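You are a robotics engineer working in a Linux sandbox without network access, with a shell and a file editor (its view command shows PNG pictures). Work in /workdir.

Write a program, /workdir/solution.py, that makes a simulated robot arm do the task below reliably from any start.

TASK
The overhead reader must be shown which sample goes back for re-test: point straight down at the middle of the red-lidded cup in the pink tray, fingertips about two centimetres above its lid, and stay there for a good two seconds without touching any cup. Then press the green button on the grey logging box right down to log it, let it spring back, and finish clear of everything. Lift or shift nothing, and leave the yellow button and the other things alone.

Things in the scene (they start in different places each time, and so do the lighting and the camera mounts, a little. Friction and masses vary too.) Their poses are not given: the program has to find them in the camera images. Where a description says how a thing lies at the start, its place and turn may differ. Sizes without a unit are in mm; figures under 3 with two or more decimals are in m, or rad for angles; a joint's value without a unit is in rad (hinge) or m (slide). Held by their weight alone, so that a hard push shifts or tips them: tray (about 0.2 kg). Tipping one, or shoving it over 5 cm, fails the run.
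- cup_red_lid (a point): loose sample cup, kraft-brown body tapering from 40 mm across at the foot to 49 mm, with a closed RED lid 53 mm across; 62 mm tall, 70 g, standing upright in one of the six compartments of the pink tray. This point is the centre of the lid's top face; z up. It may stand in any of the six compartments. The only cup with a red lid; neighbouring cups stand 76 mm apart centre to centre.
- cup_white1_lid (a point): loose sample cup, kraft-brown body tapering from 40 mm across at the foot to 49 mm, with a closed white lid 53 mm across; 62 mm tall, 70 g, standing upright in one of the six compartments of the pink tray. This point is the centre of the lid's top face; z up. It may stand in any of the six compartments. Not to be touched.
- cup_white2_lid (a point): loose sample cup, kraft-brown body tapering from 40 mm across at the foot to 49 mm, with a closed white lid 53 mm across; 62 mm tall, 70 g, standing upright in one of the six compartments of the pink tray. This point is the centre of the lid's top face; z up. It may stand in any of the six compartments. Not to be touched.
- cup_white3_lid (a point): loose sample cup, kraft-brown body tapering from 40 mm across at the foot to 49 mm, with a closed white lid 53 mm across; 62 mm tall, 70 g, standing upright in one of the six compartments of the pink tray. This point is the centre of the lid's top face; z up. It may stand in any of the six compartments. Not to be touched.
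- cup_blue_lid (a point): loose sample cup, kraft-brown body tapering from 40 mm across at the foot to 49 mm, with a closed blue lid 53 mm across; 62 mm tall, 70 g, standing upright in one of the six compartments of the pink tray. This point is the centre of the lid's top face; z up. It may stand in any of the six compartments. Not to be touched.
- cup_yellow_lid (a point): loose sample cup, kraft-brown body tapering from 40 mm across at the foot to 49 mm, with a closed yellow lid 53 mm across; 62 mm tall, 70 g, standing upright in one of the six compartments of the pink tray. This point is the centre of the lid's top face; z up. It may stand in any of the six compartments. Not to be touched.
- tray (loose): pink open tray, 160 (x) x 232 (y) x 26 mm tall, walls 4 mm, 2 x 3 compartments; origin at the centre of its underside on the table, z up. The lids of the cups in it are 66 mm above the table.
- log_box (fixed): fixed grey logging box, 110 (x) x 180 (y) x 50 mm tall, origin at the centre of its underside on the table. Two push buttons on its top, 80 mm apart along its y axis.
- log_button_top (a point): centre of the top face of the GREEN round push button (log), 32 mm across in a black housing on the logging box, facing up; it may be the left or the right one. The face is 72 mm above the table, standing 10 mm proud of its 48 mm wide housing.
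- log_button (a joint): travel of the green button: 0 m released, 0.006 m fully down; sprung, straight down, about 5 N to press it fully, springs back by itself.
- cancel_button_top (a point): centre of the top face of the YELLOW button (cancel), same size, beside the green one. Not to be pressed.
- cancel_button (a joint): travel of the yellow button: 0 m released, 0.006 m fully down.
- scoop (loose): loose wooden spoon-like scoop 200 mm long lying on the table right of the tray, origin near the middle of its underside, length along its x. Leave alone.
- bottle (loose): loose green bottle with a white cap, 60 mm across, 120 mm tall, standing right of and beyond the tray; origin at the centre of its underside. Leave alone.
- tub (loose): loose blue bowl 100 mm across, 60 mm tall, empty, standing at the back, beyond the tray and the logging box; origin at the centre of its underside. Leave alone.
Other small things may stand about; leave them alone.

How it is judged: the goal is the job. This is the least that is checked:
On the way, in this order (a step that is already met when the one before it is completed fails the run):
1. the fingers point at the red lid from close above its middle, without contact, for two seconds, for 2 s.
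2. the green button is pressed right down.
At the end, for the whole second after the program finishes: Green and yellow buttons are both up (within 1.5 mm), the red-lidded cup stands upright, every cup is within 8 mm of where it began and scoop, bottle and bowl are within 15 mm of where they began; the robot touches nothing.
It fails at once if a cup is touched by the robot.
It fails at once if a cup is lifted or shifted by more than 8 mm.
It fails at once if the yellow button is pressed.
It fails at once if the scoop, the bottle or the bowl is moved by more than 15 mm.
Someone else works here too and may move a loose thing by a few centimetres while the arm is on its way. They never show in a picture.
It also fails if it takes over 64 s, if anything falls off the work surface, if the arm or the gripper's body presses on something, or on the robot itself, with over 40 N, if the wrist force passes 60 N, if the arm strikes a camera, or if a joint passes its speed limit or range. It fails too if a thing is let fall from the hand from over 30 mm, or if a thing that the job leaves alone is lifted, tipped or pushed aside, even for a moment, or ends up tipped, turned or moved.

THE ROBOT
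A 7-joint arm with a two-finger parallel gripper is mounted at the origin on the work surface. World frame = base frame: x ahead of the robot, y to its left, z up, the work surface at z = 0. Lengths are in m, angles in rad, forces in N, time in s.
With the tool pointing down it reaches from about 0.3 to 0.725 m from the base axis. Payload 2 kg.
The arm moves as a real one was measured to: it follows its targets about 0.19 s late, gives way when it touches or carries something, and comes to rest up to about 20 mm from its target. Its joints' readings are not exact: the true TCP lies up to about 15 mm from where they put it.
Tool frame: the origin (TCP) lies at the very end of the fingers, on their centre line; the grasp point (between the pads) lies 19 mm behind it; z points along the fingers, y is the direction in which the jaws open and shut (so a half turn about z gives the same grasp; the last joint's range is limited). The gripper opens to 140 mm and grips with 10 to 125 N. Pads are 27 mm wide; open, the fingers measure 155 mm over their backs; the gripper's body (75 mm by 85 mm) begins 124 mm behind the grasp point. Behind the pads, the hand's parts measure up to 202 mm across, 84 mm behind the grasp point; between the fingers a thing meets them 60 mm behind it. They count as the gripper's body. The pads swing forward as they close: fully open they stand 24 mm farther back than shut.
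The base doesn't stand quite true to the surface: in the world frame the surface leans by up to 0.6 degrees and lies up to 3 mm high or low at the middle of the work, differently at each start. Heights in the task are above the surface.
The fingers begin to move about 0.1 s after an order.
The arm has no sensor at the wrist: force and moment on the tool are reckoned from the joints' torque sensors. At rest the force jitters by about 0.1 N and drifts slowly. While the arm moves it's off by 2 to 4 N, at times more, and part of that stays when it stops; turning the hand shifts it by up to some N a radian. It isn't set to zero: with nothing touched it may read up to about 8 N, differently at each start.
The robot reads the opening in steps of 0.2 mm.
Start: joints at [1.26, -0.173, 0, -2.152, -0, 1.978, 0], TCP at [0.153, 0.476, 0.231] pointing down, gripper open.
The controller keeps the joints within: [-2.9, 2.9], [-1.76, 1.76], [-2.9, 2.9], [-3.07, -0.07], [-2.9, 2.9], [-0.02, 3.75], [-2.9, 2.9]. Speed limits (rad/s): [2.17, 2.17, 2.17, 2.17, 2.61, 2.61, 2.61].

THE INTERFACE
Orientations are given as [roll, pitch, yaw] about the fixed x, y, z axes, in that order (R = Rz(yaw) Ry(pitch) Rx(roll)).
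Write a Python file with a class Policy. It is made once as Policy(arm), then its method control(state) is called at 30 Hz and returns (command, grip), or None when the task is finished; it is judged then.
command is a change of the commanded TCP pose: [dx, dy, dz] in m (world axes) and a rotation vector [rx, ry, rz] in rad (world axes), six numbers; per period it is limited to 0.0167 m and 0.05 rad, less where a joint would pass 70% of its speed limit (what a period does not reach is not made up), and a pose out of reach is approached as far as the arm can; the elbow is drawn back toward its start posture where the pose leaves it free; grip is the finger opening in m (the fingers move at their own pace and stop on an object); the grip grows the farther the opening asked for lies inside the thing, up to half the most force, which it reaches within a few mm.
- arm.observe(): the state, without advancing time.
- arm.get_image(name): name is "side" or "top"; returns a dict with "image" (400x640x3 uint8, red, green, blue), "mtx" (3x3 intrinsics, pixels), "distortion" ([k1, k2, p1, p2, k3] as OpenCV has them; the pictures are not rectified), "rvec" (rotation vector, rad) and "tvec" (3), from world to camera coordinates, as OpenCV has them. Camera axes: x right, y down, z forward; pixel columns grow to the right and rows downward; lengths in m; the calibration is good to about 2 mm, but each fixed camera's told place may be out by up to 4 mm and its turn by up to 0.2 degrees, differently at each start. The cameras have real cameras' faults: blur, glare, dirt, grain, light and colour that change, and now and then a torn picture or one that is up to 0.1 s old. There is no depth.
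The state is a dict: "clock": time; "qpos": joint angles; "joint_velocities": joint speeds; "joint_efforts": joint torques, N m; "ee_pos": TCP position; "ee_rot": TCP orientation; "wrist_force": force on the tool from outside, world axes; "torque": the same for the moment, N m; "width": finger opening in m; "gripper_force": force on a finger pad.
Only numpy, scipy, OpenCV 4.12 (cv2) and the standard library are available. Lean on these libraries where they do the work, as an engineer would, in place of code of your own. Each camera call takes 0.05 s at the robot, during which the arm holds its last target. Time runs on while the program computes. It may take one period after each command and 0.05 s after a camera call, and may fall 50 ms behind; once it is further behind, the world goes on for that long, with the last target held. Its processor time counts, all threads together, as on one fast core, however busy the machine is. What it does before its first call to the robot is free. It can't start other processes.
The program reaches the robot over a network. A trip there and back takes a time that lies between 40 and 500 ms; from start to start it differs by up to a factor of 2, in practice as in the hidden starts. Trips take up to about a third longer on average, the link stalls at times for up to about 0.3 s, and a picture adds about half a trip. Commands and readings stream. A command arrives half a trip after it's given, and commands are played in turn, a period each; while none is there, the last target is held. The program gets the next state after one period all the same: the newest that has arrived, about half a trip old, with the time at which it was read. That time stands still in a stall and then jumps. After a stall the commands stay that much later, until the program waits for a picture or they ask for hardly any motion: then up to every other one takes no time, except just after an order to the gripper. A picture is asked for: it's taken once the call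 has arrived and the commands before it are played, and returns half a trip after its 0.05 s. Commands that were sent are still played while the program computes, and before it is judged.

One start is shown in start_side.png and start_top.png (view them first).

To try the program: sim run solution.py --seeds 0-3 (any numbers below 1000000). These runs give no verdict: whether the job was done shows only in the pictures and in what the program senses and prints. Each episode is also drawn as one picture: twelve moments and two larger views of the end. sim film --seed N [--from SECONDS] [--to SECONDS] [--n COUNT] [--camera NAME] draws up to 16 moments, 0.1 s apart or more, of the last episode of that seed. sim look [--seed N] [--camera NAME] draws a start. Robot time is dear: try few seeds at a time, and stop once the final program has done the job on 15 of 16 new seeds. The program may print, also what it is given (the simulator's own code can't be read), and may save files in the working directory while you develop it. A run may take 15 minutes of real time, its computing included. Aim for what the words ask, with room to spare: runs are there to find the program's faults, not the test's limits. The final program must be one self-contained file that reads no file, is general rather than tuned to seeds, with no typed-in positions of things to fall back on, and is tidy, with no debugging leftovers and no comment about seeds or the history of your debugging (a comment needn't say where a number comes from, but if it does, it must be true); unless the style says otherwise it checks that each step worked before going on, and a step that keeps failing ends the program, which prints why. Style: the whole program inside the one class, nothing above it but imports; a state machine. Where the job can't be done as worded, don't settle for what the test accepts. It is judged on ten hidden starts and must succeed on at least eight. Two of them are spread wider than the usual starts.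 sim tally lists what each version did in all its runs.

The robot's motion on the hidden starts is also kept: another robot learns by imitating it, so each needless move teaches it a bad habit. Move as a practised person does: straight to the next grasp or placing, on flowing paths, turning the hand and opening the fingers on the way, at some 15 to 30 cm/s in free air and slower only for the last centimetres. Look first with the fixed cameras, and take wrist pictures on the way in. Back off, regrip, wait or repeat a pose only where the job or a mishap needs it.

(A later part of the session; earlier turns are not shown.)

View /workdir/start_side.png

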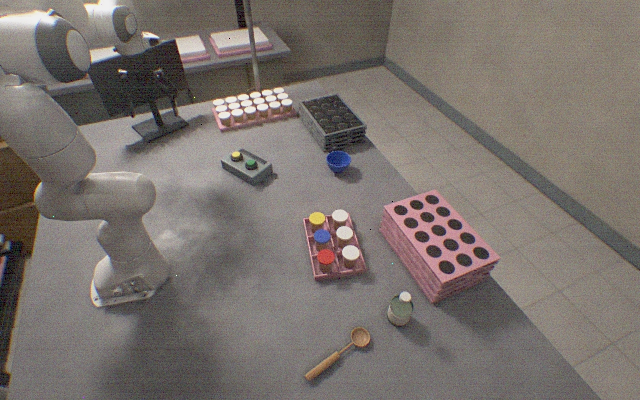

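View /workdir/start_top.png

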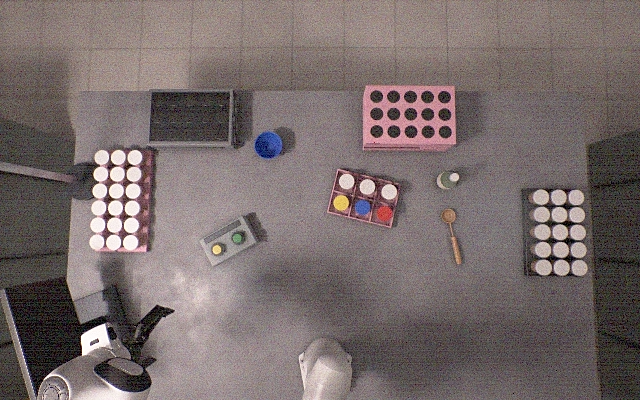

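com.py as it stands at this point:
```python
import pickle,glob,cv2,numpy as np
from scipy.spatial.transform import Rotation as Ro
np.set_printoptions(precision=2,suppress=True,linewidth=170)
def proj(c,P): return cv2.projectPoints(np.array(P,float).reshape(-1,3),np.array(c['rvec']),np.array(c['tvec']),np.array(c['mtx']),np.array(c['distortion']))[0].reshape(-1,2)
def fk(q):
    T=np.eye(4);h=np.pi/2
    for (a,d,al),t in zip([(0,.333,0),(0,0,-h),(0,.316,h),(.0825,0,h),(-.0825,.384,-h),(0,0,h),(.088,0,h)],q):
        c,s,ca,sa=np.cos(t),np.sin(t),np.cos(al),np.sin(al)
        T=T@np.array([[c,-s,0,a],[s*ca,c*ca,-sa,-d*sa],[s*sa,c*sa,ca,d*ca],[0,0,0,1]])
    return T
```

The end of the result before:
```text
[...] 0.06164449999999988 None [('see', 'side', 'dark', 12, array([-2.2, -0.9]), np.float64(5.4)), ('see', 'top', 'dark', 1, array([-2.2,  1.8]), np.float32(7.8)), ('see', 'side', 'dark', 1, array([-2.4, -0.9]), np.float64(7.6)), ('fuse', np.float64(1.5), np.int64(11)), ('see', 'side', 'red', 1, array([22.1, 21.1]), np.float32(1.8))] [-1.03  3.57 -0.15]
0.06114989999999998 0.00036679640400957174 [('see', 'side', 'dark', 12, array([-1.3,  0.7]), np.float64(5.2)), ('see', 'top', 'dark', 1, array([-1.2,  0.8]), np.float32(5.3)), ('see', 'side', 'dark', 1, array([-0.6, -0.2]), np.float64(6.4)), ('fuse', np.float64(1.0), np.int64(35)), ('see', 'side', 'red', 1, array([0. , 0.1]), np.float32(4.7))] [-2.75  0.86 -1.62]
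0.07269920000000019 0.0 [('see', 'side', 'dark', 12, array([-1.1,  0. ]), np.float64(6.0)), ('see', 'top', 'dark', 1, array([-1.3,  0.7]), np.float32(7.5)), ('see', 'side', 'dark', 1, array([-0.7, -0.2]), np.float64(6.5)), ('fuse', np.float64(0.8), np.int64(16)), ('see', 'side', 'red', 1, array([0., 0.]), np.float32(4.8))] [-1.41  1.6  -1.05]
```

```bash
cd /workdir; sim run dev.py --seeds 2-5
```

```text
seed 2: ran (10.77 s, 0.06 s of it while the program computed)
  peaks (forces smoothed over 0.04 s; joint_speed as a share of its limit): {'wrist_N': 1.43, 'joint_speed': 0.27}
  printed:
    Giving up: the arm did not come to rest above the red lid.
    21105 approach 0.6 withdraw 8.5 done 9.1
    press [-296.9   65.   154.6] 0.0 N tcp err [-0. -0. -0.] places [484.5 -70.1 449.5 410.1]
seed 3: ran (19.15 s, 0.12 s of it while the program computed)
  peaks (forces smoothed over 0.04 s; joint_speed as a share of its limit): {'wrist_N': 19.24, 'joint_speed': 0.38}
  printed:
    Pointed at the red lid and pressed the green button.
    2072 approach 0.4 sight 8.7 (lid 0.0) descend 9.3 point 10.2 (lid 0.5) (lid 0.3) transfer 12.6 press 16.0 release 16.4 done 17.5
    point [-1.6  1.  17.8] [-1.1  1.2 21.2] lowest 17.8
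    press [-4.8 -9.4 -2.3] 16.1 N tcp err [-1.4  0.2  1.8] places [ 559.4 -233.3  465.7  308.3]
seed 4: ran (17.67 s, 0.12 s of it while the program computed)
  peaks (forces smoothed over 0.04 s; joint_speed as a share of its limit): {'wrist_N': 16.75, 'joint_speed': 0.25}
  printed:
    Pointed at the red lid and pressed the green button.
    565 approach 0.5 sight 7.7 (lid 1.0) descend 8.5 point 9.7 (lid 1.2) (lid 0.7) transfer 12.1 press 14.6 release 15.2 done 16.1
    point [-2.8 -0.6 17.3] [-0.1  0.6 19.3] lowest 16.4
    press [-2.5 -3.6 -1.2] 14.9 N tcp err [-2.4 -1.1 -0.9] places [515.3  43.9 463.6 387.4]
seed 5: ran (17.66 s, 0.12 s of it while the program computed)
  peaks (forces smoothed over 0.04 s; joint_speed as a share of its limit): {'wrist_N': 13.74, 'joint_speed': 0.3}
  printed:
    Pointed at the red lid and pressed the green button.
    1141 approach 0.7 sight 8.1 (lid 0.5) descend 8.8 point 9.8 (lid 0.5) (lid 0.0) transfer 12.1 press 14.6 release 15.1 done 16.1
    point [-3.4  0.7 18.5] [-2.5  1.1 22.1] lowest 18.5
    press [ 0.7 -4.4 -1.4] 13.9 N tcp err [-2.7 -0.4  0.2] places [588.9 -57.  476.7 247. ]
seed 2 drawn, picture: /workdir/pics/film_12_2.png
seed 3 drawn, picture: /workdir/pics/film_12_3.png
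seed 4 drawn, picture: /workdir/pics/film_12_4.png
seed 5 drawn, picture: /workdir/pics/film_12_5.png
4 run
```

```bash
cd /workdir; cat > tr.py <<'E'
from com import *
import sys
d=pickle.load(open('d/run_%s.pkl'%sys.argv[1],'rb'));np.set_printoptions(precision=1)
for l in d['log'][::int(sys.argv[4])]:
    s=l['st']
    if float(sys.argv[2])<s['clock']<float(sys.argv[3]):
        k='btn' if l['state'] in('transfer','press','release') else 'lid'
        print('%.2f'%s['clock'],l['state'],l[k]*1e3,'sp',(l['sp']-s['ee_pos']+l[k])*1e3,'trim',l['trim']*1e3,'F',s['wrist_force'],'qd',s['joint_velocities']*100,'tilt',np.degrees(Ro.from_euler('xyz',s['ee_rot']).as_matrix()[:2,2]),s['width'])
E
python3 tr.py 2072 3.3 5.5 4; python3 tr.py 2072 9.2 12 4;python3 tr.py 2072 14.8 17.5 2; python3 tr.py 21105 6 7 2
```

View /workdir/pics/film_12_3.png

```text
3.42 approach [-90.5 144.  111.3] sp [-27.2  47.7  89.1] trim [ 0.1 -0.3  0.4] F [ 0.5 -0.6  0.2] qd [-28.   68.  -21.7  47.2  46.   13.5 -79.3] tilt [0.1 1.1] 0.0
3.55 approach [-72.8 113.8 106. ] sp [-12.   21.1  78.1] trim [ 0.1 -0.3  0.4] F [-1.   2.2  0.5] qd [-35.1  75.7 -12.4  52.7  57.2   9.4 -81.8] tilt [0.2 1.4] 0.0
3.66 approach [-58.4  89.2 101.1] sp [-2.7  4.8 66.2] trim [ 0.1 -0.3  0.4] F [-0.   0.  -0.4] qd [-43.8  80.3  -2.   57.3  61.9   5.3 -81. ] tilt [0.3 1.5] 0.0
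3.80 approach [-39.8  56.1  92.7] sp [-0.  0. 56.] trim [ 0.1 -0.3  0.4] F [1.1 1.1 0. ] qd [-46.4  81.6   3.2  59.4  55.8   1.6 -70.6] tilt [0.3 1.3] 0.0
3.95 approach [-24.2  24.6  80.1] sp [ 0.  0. 55.] trim [ 0.1 -0.3  0.4] F [1.5 1.9 0.7] qd [-48.9  65.3  22.2  45.1  34.1   3.7 -41.9] tilt [0.  0.7] 0.0
4.08 approach [-15.7   8.1  65.5] sp [-0.  0. 55.] trim [ 0.1 -0.3  0.4] F [-0.9 -0.   2.5] qd [-35.9  41.4  27.3  21.4  11.9   9.1 -14.6] tilt [-0.6  0.1] 0.0
4.22 approach [-12.8   2.7  53.2] sp [-0.  0. 55.] trim [ 0.1 -0.3  0.4] F [1.9 0.1 0.5] qd [-23.2  15.8  24.8   7.3   0.1   4.    0. ] tilt [-1.3 -0.4] 0.0
4.35 approach [-10.7   4.2  49.2] sp [-0.  0. 55.] trim [ 0.1 -0.3  0.4] F [-0.7 -0.6 -0.1] qd [-19.   -0.7  21.9   2.9   0.1  -0.1   0.1] tilt [-1.4 -0.2] 0.0
4.47 approach [-8.1  5.1 49.6] sp [-0.  0. 55.] trim [ 0.1 -0.3  0.4] F [-0.8 -0.4  1.7] qd [-19.2   0.3  19.4   4.5  -0.    0.2   0.1] tilt [-1.2  0. ] 0.0
4.61 approach [-6.2  5.3 49.7] sp [-0.  0. 55.] trim [ 0.1 -0.3  0.4] F [-0.1 -0.4  1.8] qd [-19.   -0.   18.8   2.6  -0.1   0.1   0.2] tilt [-1.   0.3] 0.0
4.75 approach [-5.3  5.9 49. ] sp [-0.  0. 55.] trim [ 0.1 -0.3  0.4] F [-0.2  0.5  0.6] qd [-17.7   0.1  18.2   1.8  -2.2   0.1   0.1] tilt [-0.9  0.6] 0.0
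4.87 approach [-5.   5.9 48.4] sp [-0.  0. 55.] trim [ 0.1 -0.3  0.4] F [-0.4  1.7  1.6] qd [-16.8   0.   17.6   1.3  -4.2  -0.1   0. ] tilt [-0.9  0.7] 0.0
5.02 approach [-4.7  5.8 47.6] sp [-0.  0. 55.] trim [ 0.1 -0.3  0.4] F [-0.6  0.8  0.1] qd [-16.    0.1  16.8   1.4  -4.5  -0.2   0.2] tilt [-1.   0.8] 0.0
5.15 approach [-4.4  5.5 47.1] sp [-0.  0. 55.] trim [ 0.1 -0.3  0.4] F [ 0.9  0.5 -0. ] qd [-15.2   0.2  15.9   1.3  -4.4   0.3   0. ] tilt [-1.   0.8] 0.0
5.27 approach [-4.2  5.3 46.7] sp [-0.  0. 55.] trim [ 0.1 -0.3  0.4] F [ 0.7  1.8 -0.9] qd [-14.6  -0.3  15.1   0.9  -4.1   0.4   0. ] tilt [-1.   0.8] 0.0
5.41 approach [-4.   5.2 46.5] sp [-0.  0. 55.] trim [ 0.1 -0.3  0.4] F [ 1.1  0.9 -0.5] qd [-13.8  -1.   14.4   0.3  -3.9   0.2  -0. ] tilt [-1.   0.8] 0.0
9.28 descend [-6.9  8.9 50. ] sp [-3.4  2.8 57.5] trim [ 0.1 -0.3  0.4] F [1.9 1.1 0.5] qd [-0.3  0.1  0.2  0.1  0.  -0.1  0.1] tilt [-0.9  1.2] 0.0
9.47 descend [-6.9  9.  50. ] sp [-2.1  1.7 49.5] trim [ 0.8 -1.5  1.4] F [1.7 1.1 0.5] qd [-0.2 -0.1  0.2 -0.   0.1 -0.2  0. ] tilt [-0.9  1.2] 0.0
9.61 descend [-6.8  9.  50. ] sp [-0.9  0.7 39. ] trim [ 1.5 -2.7  1.4] F [1.7 1.2 0.5] qd [-1.2  0.   1.3  0.  -0.3  0.5  0.1] tilt [-0.9  1.2] 0.0
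9.73 descend [-6.3  8.4 50.1] sp [-0.2  0.1 28.4] trim [ 2.1 -3.9  1.4] F [1.7 0.8 1.1] qd [-3.3  0.3  2.5  0.2 -0.   2.9 -0.1] tilt [-0.8  1.2] 0.0
9.87 descend [-4.8  6.6 48.1] sp [ 0. -0. 20.] trim [ 2.5 -4.8  1.4] F [0.8 0.8 0.6] qd [-4.3  7.5  2.7  0.2  0.1 10.1  0.1] tilt [-0.5  1.1] 0.0
10.00 descend [-3.2  4.1 40.2] sp [ 0. -0. 20.] trim [ 2.6 -5.2  1.4] F [2.1 0.8 1.8] qd [-4.5 15.1  3.   0.1  0.  14.8 -0.1] tilt [-0.5  1. ] 0.0
10.13 descend [-1.8  2.  28.7] sp [ 0.1 -0.  20. ] trim [ 2.6 -5.2  1.4] F [ 1.2 -0.7  1.2] qd [-3.8 16.   2.9 -0.2  0.  13.8  0.1] tilt [-0.6  1. ] 0.0
10.27 point [-1.6  1.1 20.1] sp [ 0.1 -0.  20.1] trim [ 2.6 -5.2  1.4] F [ 1.4 -2.2 -1.1] qd [-2.5  7.1  2.5  0.   0.1  5.2 -0. ] tilt [-0.8  1. ] 0.0
10.42 point [-1.5  1.  18.1] sp [ 0.1 -0.  20.1] trim [ 2.6 -5.2  1.5] F [-0.4 -0.4 -0.1] qd [-2.4  0.   2.4 -0.1 -0.1  1.7  0.1] tilt [-0.8  1. ] 0.0
10.55 point [-1.2  1.  18.1] sp [ 0.1 -0.  20.1] trim [ 2.6 -5.2  1.5] F [-0.6 -0.1 -0. ] qd [-2.3 -0.2  2.7 -0.1 -0.7  0.3  0.1] tilt [-0.8  1. ] 0.0
10.68 point [-1.1  1.  18.1] sp [ 0.1 -0.  20.1] trim [ 2.6 -5.2  1.6] F [-0.4 -0.  -0.4] qd [-2.2  0.   2.3  0.  -0.8  0.1  0.1] tilt [-0.8  1.1] 0.0
10.79 point [-1.1  1.  18.1] sp [ 0.1 -0.  20.1] trim [ 2.6 -5.2  1.7] F [-0.4 -0.  -0.1] qd [-2.2 -0.   2.1  0.1 -0.6  0.  -0.1] tilt [-0.8  1.1] 0.0
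10.93 point [-1.1  1.  18.1] sp [ 0.1 -0.  20.1] trim [ 2.6 -5.2  1.8] F [-0.5  0.1  0.2] qd [-2.1 -0.   2.3  0.  -0.8 -0.1 -0. ] tilt [-0.8  1.1] 0.0
11.32 point [-1.2  1.  18. ] sp [ 0.1 -0.1 20.1] trim [ 2.6 -5.2  1.9] F [-0.2 -0.1 -0.4] qd [-0.6 -0.3  0.7 -0.1 -0.2 -0.1  0.2] tilt [-0.8  1.1] 0.0
11.46 point [-1.2  1.  18. ] sp [ 0.1 -0.1 20.1] trim [ 2.6 -5.2  2.1] F [-0.2 -0.1 -0.3] qd [-0.4 -0.   0.4 -0.  -0.   0.  -0.1] tilt [-0.8  1.1] 0.0
11.58 point [-1.2  1.1 17.9] sp [ 0.1 -0.1 20.1] trim [ 2.6 -5.2  2.2] F [-0.6  0.1 -0.2] qd [-1.  -0.   1.2  0.1 -0.4  0.1 -0. ] tilt [-0.8  1.1] 0.0
11.73 point [-1.2  1.1 17.9] sp [ 0.1 -0.1 20.1] trim [ 2.6 -5.2  2.3] F [-0.5  0.  -0.3] qd [-1.5 -0.   1.6 -0.1 -0.4  0.  -0. ] tilt [-0.8  1.1] 0.0
11.86 point [-1.2  1.  17.9] sp [ 0.1 -0.1 20.1] trim [ 2.6 -5.2  2.4] F [-0.5  0.  -0.5] qd [-1.6 -0.1  1.6  0.1 -0.5  0.  -0. ] tilt [-0.8  1.1] 0.0
14.85 transfer [  2.8 -91.1  64.9] sp [ 0.1 -7.6 30. ] trim [-2.3 -5.4  4.3] F [ 1.7 -0.8  2.4] qd [36.1 17.  15.7  3.  -4.5 14.8 55.2] tilt [-0.9  0.4] 0.0
14.92 transfer [ -2.1 -74.4  60.7] sp [-0.7 -2.9 23.6] trim [-2.3 -5.4  4.3] F [ 1.2 -1.  -0.3] qd [ 36.8  23.5  13.6   8.5 -10.2  15.   56.5] tilt [-0.8  0.4] 0.0
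14.93 transfer [ -3.2 -70.3  59.6] sp [-1.  -1.5 18.4] trim [-2.  -5.4  4.3] F [ 0.9 -0.2  0.1] qd [ 36.5  24.9  13.    9.6 -11.3  15.1  56.5] tilt [-0.8  0.4] 0.0
14.93 transfer [ -3.2 -70.3  59.6] sp [-1.  -1.5 15.7] trim [-1.8 -5.4  4.3] F [ 0.9 -0.2  0.1] qd [ 36.5  24.9  13.    9.6 -11.3  15.1  56.5] tilt [-0.8  0.4] 0.0
14.93 transfer [ -3.2 -70.3  59.6] sp [-1.  -1.5 13.3] trim [-1.6 -5.4  4.3] F [ 0.9 -0.2  0.1] qd [ 36.5  24.9  13.    9.6 -11.3  15.1  56.5] tilt [-0.8  0.4] 0.0
15.18 transfer [-14.1 -20.7  39.2] sp [-0.9 -1.6 11.1] trim [-0.8 -5.4  4.3] F [1.6 1.6 0.2] qd [20.1 27.3  0.2 10.5 -7.8 11.4 23.9] tilt [-0.8  0.3] 0.0
15.23 transfer [-15.1 -16.3  35.5] sp [-0.9 -1.6  8.8] trim [ 0.6 -5.4  4.3] F [0.4 0.7 1.3] qd [10.7 21.2  0.   8.5 -4.5  6.9 13.2] tilt [-1.   0.3] 0.0
15.32 transfer [-15.1 -13.4  31.5] sp [-0.9 -1.6  6.4] trim [ 2.  -5.4  4.3] F [0.1 1.3 0.4] qd [-0.  11.5 -0.1  5.9 -2.4  3.4  3.1] tilt [-1.2  0.3] 0.0
15.39 transfer [-13.8 -12.5  29.3] sp [-0.9 -1.6  4.1] trim [ 3.4 -5.4  4.3] F [ 1.7 -1.1  1.1] qd [ 0.6  9.8  0.1  2.7 -4.6  8.7  5.4] tilt [-1.2  0.3] 0.0
15.45 transfer [-12.8 -11.6  27.1] sp [-0.9 -1.6  1.8] trim [ 4.6 -5.4  4.3] F [ 2.1 -1.9 -0.1] qd [ 3.6 10.1 -1.9  0.3 -4.  10.9  5.4] tilt [-1.1  0.4] 0.0
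15.52 transfer [-12.4 -10.5  24.2] sp [-0.9 -1.6 -0.5] trim [ 5.7 -5.4  4.3] F [ 2.5  0.1 -0.7] qd [ 8.  10.5 -6.3  0.  -2.8  9.9  3.9] tilt [-1.1  0.4] 0.0
15.57 transfer [-12.3  -9.8  21.8] sp [-0.9 -1.6 -2.9] trim [ 6.9 -5.4  4.3] F [ 1.7 -1.4 -0.4] qd [10.  10.2 -8.5 -0.  -1.9  9.3  2.4] tilt [-1.2  0.4] 0.0
15.65 transfer [-12.   -9.1  18.1] sp [-0.8 -1.6 -5.2] trim [ 8.  -5.3  4.3] F [2.3 1.  2.2] qd [ 10.8   9.  -10.7   0.   -1.4   8.7   0.9] tilt [-1.2  0.4] 0.0
15.70 transfer [-11.7  -8.9  16. ] sp [-0.8 -1.6 -7.5] trim [ 9.1 -4.8  4.3] F [3.9 0.1 0.4] qd [ 10.8   8.5 -11.5   0.   -1.5   8.5   0.2] tilt [-1.2  0.4] 0.0
15.77 transfer [-10.9  -8.9  13.5] sp [-0.8 -1.5 -9.8] trim [10.1 -4.1  4.3] F [4.2 0.5 0.2] qd [ 10.2   8.5 -12.    0.7  -1.3   7.7  -0.1] tilt [-1.2  0.4] 0.0
15.85 transfer [-9.6 -9.2 10.6] sp [ -0.8  -1.5 -12.1] trim [11.  -3.3  4.3] F [ 2.2 -0.6  0.6] qd [  9.6   8.3 -12.    1.9  -1.3   6.9   0.1] tilt [-1.2  0.4] 0.0
15.91 transfer [-8.5 -9.4  8.7] sp [ -0.8  -1.5 -14.4] trim [11.8 -2.6  4.3] F [ 1.5 -0.6  1.2] qd [  9.6   8.7 -11.9   2.6  -1.4   6.8   0.1] tilt [-1.2  0.4] 0.0
15.97 press [-7.2 -9.5  6.6] sp [ -0.8  -1.5 -14.8] trim [12.2 -2.2  4.3] F [ 2.2 -1.7  2.4] qd [  9.4   9.  -11.4   2.8  -1.2   6.4   0. ] tilt [-1.2  0.4] 0.0
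16.05 press [-5.8 -9.6  4.1] sp [ -0.8  -1.5 -15.5] trim [12.2 -2.2  4.3] F [ 1.2 -0.8 -0.7] qd [  9.3   9.2 -11.3   3.   -1.2   6.3   0.1] tilt [-1.2  0.4] 0.0
16.12 press [-5.4 -9.6  2.1] sp [ -0.8  -1.5 -16.3] trim [12.2 -2.2  4.3] F [-1.6 -1.   2.7] qd [ 9.7  7.1 -9.3  3.5 -0.5  0.2  0. ] tilt [-1.3  0.4] -0.0
16.18 press [-5.4 -9.6  0.6] sp [ -0.8  -1.5 -17.1] trim [12.2 -2.2  4.3] F [-1.4 -1.4  4.2] qd [ 9.8  5.3 -9.8  2.8  0.2 -0.2  0.1] tilt [-1.4  0.3] -0.0
16.23 press [-5.3 -9.5 -0.1] sp [ -0.8  -1.5 -17.9] trim [12.2 -2.2  4.3] F [-2.3 -1.3  5.3] qd [ 9.7  4.3 -9.5  2.3 -0.1  0.  -0.1] tilt [-1.4  0.2] -0.0
16.32 press [-5.3 -9.5 -1.6] sp [ -0.8  -1.4 -18.7] trim [12.2 -2.2  4.3] F [-1.9 -1.7  6. ] qd [ 9.5  4.3 -9.4  2.5 -0.  -0.1 -0. ] tilt [-1.5  0.1] -0.0
16.38 press [-5.  -9.4 -2.2] sp [ -0.8  -1.4 -19.5] trim [12.2 -2.2  4.3] F [-4.3 -4.1 12.5] qd [ 9.   1.7 -9.4  3.6  0.3 -2.4 -0.1] tilt [-1.5  0.1] -0.0
16.44 release [-4.9 -9.4 -2.2] sp [ -0.8  -1.4 -19.3] trim [12.2 -2.2  4.3] F [-6.7 -5.1 12.8] qd [ 8.6 -0.5 -8.   0.4 -0.   0.  -0. ] tilt [-1.5  0.1] -0.0
16.51 release [-4.8 -9.4 -2.3] sp [ -0.8  -1.4 -16.2] trim [12.2 -2.2  4.3] F [-7.4 -4.9 14.4] qd [ 8.   0.1 -7.5  0.8 -0.  -0.1 -0.1] tilt [-1.5  0. ] -0.0
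16.58 release [-4.8 -9.4 -2.3] sp [ -0.7  -1.2 -10.7] trim [12.2 -2.2  4.3] F [-8.2 -5.  15.3] qd [ 8.   0.  -7.5  0.5  0.2 -0.4 -0. ] tilt [-1.4 -0.1] -0.0
16.65 release [-4.8 -9.4 -2.3] sp [-0.6 -1.1 -2.8] trim [12.2 -2.2  4.3] F [-8.7 -5.1 16.1] qd [ 7.7 -0.2 -7.2  0.3  0.1 -0.3  0.1] tilt [-1.4 -0.1] -0.0
16.72 release [-4.8 -9.4 -2.3] sp [-0.5 -0.9  7.6] trim [12.2 -2.2  4.3] F [-8.8 -5.4 16.5] qd [ 7.5 -0.4 -7.  -0.   0.2  0.2  0.1] tilt [-1.4 -0.1] -0.0
16.78 release [-4.8 -9.4 -2.3] sp [-0.4 -0.7 20.4] trim [12.2 -2.2  4.3] F [-9.4 -5.4 16.7] qd [ 7.6 -0.3 -6.9  0.2  0.   0.1  0.1] tilt [-1.4 -0.2] -0.0
16.84 release [-4.7 -9.4 -2.3] sp [-0.3 -0.4 33.7] trim [12.2 -2.2  4.3] F [-9.4 -5.1 16.8] qd [ 7.2 -0.3 -7.  -0.   0.1  0.2  0.1] tilt [-1.3 -0.2] -0.0
16.92 release [-4.7 -9.4 -2.3] sp [-0.2 -0.2 44.4] trim [12.2 -2.2  4.3] F [-9.9 -4.7 16.5] qd [ 7.  -0.4 -6.5 -0.1 -0.1  0.2 -0. ] tilt [-1.3 -0.3] -0.0
16.98 release [-4.7 -9.4 -2.2] sp [-0.1 -0.1 52.5] trim [12.2 -2.2  4.3] F [-9.2 -4.2 13.9] qd [ 6.7 -0.2 -6.3  0.6  0.1 -0.8 -0. ] tilt [-1.3 -0.3] -0.0
17.05 release [-4.7 -9.3 -2. ] sp [-0.   0.  57.9] trim [12.2 -2.2  4.3] F [-7.8 -3.   9.8] qd [ 6.3  0.1 -5.8  1.7  0.1 -2.4  0. ] tilt [-1.3 -0.4] -0.0
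17.11 release [-4.4 -9.1 -1.6] sp [-0.  0. 60.] trim [12.2 -2.2  4.3] F [-4.2 -2.2  5.4] qd [ 6.2 -0.2 -6.1  3.3  0.6 -1.1  0.1] tilt [-1.2 -0.4] -0.0
17.18 release [-1.8 -7.9  0.5] sp [-0.   0.1 60. ] trim [12.2 -2.2  4.3] F [-2.4 -0.4  2.5] qd [ 5.3 -0.1 -6.  11.9 -0.2 -4.2  0.1] tilt [-1.  -0.3] -0.0
17.23 release [ 0.4 -6.9  2.9] sp [-0.   0.1 60. ] trim [12.2 -2.2  4.3] F [ 0.6 -0.3  1.1] qd [ 4.6 -1.2 -5.7 17.4 -0.1 -9.9 -0.1] tilt [-0.8 -0.2] -0.0
17.32 release [ 7.4 -4.  12.1] sp [-0.1  0.1 60.1] trim [12.2 -2.2  4.3] F [ 0.2  0.5 -0.7] qd [  4.1  -6.   -5.6  26.6  -0.1 -23.3  -0. ] tilt [-0.3  0. ] -0.0
17.37 release [10.9 -2.9 18.9] sp [-0.1  0.1 60.1] trim [12.2 -2.2  4.3] F [ 0.4  1.  -0.3] qd [  3.9 -10.6  -5.3  27.3  -0.1 -31.3   0. ] tilt [-0.1  0.1] -0.0
17.45 release [15.2 -1.9 32. ] sp [-0.1  0.1 60.1] trim [12.2 -2.2  4.3] F [ 3.4 -0.3 -1.4] qd [  4.4 -16.4  -4.9  22.6   0.6 -33.7   0.2] tilt [0.3 0. ] -0.0
6.02 approach [-8.3  1.1 53.7] sp [-0. -0. 55.] trim [ 0.2 -0.3 -0. ] F [ 1.6 -0.2 -0.9] qd [-10.5   0.4  10.5   0.2   1.5   0.   -1.2] tilt [-0.8 -0.5] 0.0
6.08 approach [-8.3  1.1 53.7] sp [-0. -0. 55.] trim [ 0.2 -0.3 -0. ] F [ 1.7 -0.1 -1.1] qd [-10.5   0.3  10.4   0.1   1.3  -0.1  -1.1] tilt [-0.8 -0.5] 0.0
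6.15 approach [-8.3  1.  53.7] sp [-0. -0. 55.] trim [ 0.2 -0.3 -0. ] F [ 1.8  0.  -1. ] qd [-10.3   0.3  10.2  -0.2   1.3   0.1  -0.9] tilt [-0.8 -0.5] 0.0
6.22 approach [-8.3  1.  53.7] sp [-0. -0. 55.] trim [ 0.2 -0.3 -0. ] F [ 1.9 -0.2 -0.9] qd [-10.    0.5  10.   -0.1   1.3  -0.1  -1. ] tilt [-0.8 -0.5] 0.0
6.28 approach [-8.4  1.  53.7] sp [-0. -0. 55.] trim [ 0.2 -0.3 -0. ] F [ 2.  -0.2 -1.1] qd [-9.7  0.4  9.6  0.   1.3  0.  -0.8] tilt [-0.8 -0.5] 0.0
6.32 approach [-8.4  1.  53.7] sp [-0. -0. 55.] trim [ 0.2 -0.3 -0. ] F [ 2.2 -0.5 -1.1] qd [-9.6  0.3  9.6 -0.   1.1  0.  -1. ] tilt [-0.8 -0.5] 0.0
6.41 approach [-8.4  1.  53.7] sp [-0. -0. 55.] trim [ 0.2 -0.3 -0. ] F [ 2.1 -0.4 -1.2] qd [-9.4  0.5  9.3 -0.1  1.1  0.1 -0.7] tilt [-0.8 -0.5] 0.0
6.46 approach [-8.4  1.  53.7] sp [-0. -0. 55.] trim [ 0.2 -0.3 -0. ] F [ 1.8 -0.4 -1.2] qd [-9.2  0.3  9.1 -0.1  1.   0.1 -0.9] tilt [-0.8 -0.5] 0.0
6.54 approach [-8.4  1.  53.7] sp [-0. -0. 55.] trim [ 0.2 -0.3 -0. ] F [ 1.9 -0.5 -1.1] qd [-8.8  0.4  8.8  0.1  1.   0.1 -0.7] tilt [-0.8 -0.5] 0.0
6.62 approach [-8.4  0.9 53.7] sp [-0. -0. 55.] trim [ 0.2 -0.3 -0. ] F [ 1.6 -0.4 -1.3] qd [-8.6  0.4  8.5 -0.1  1.1 -0.  -0.8] tilt [-0.8 -0.5] 0.0
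6.68 approach [-8.4  0.9 53.7] sp [-0. -0. 55.] trim [ 0.2 -0.3 -0. ] F [ 1.6 -0.4 -1.3] qd [-8.4  0.3  8.5 -0.2  1.1  0.  -0.8] tilt [-0.8 -0.5] 0.0
6.74 approach [-8.4  0.9 53.7] sp [-0. -0. 55.] trim [ 0.2 -0.3 -0. ] F [ 1.8 -0.4 -1.3] qd [-8.3  0.2  8.1 -0.   1.   0.  -1. ] tilt [-0.8 -0.5] 0.0
6.78 approach [-8.5  0.9 53.7] sp [-0. -0. 55.] trim [ 0.2 -0.3 -0. ] F [ 1.9 -0.6 -1.4] qd [-8.1  0.3  8.2 -0.1  1.1  0.1 -0.7] tilt [-0.8 -0.5] 0.0
6.88 approach [-8.5  0.9 53.7] sp [-0. -0. 55.] trim [ 0.2 -0.3 -0. ] F [ 2.  -0.4 -1.3] qd [-7.8  0.3  7.8 -0.   1.  -0.1 -0.6] tilt [-0.8 -0.5] 0.0
6.93 approach [-8.5  0.9 53.6] sp [-0. -0. 55.] trim [ 0.2 -0.3 -0. ] F [ 1.9 -0.4 -1.3] qd [-7.7 -0.   7.5  0.   1.   0.2 -0.7] tilt [-0.8 -0.5] 0.0
```

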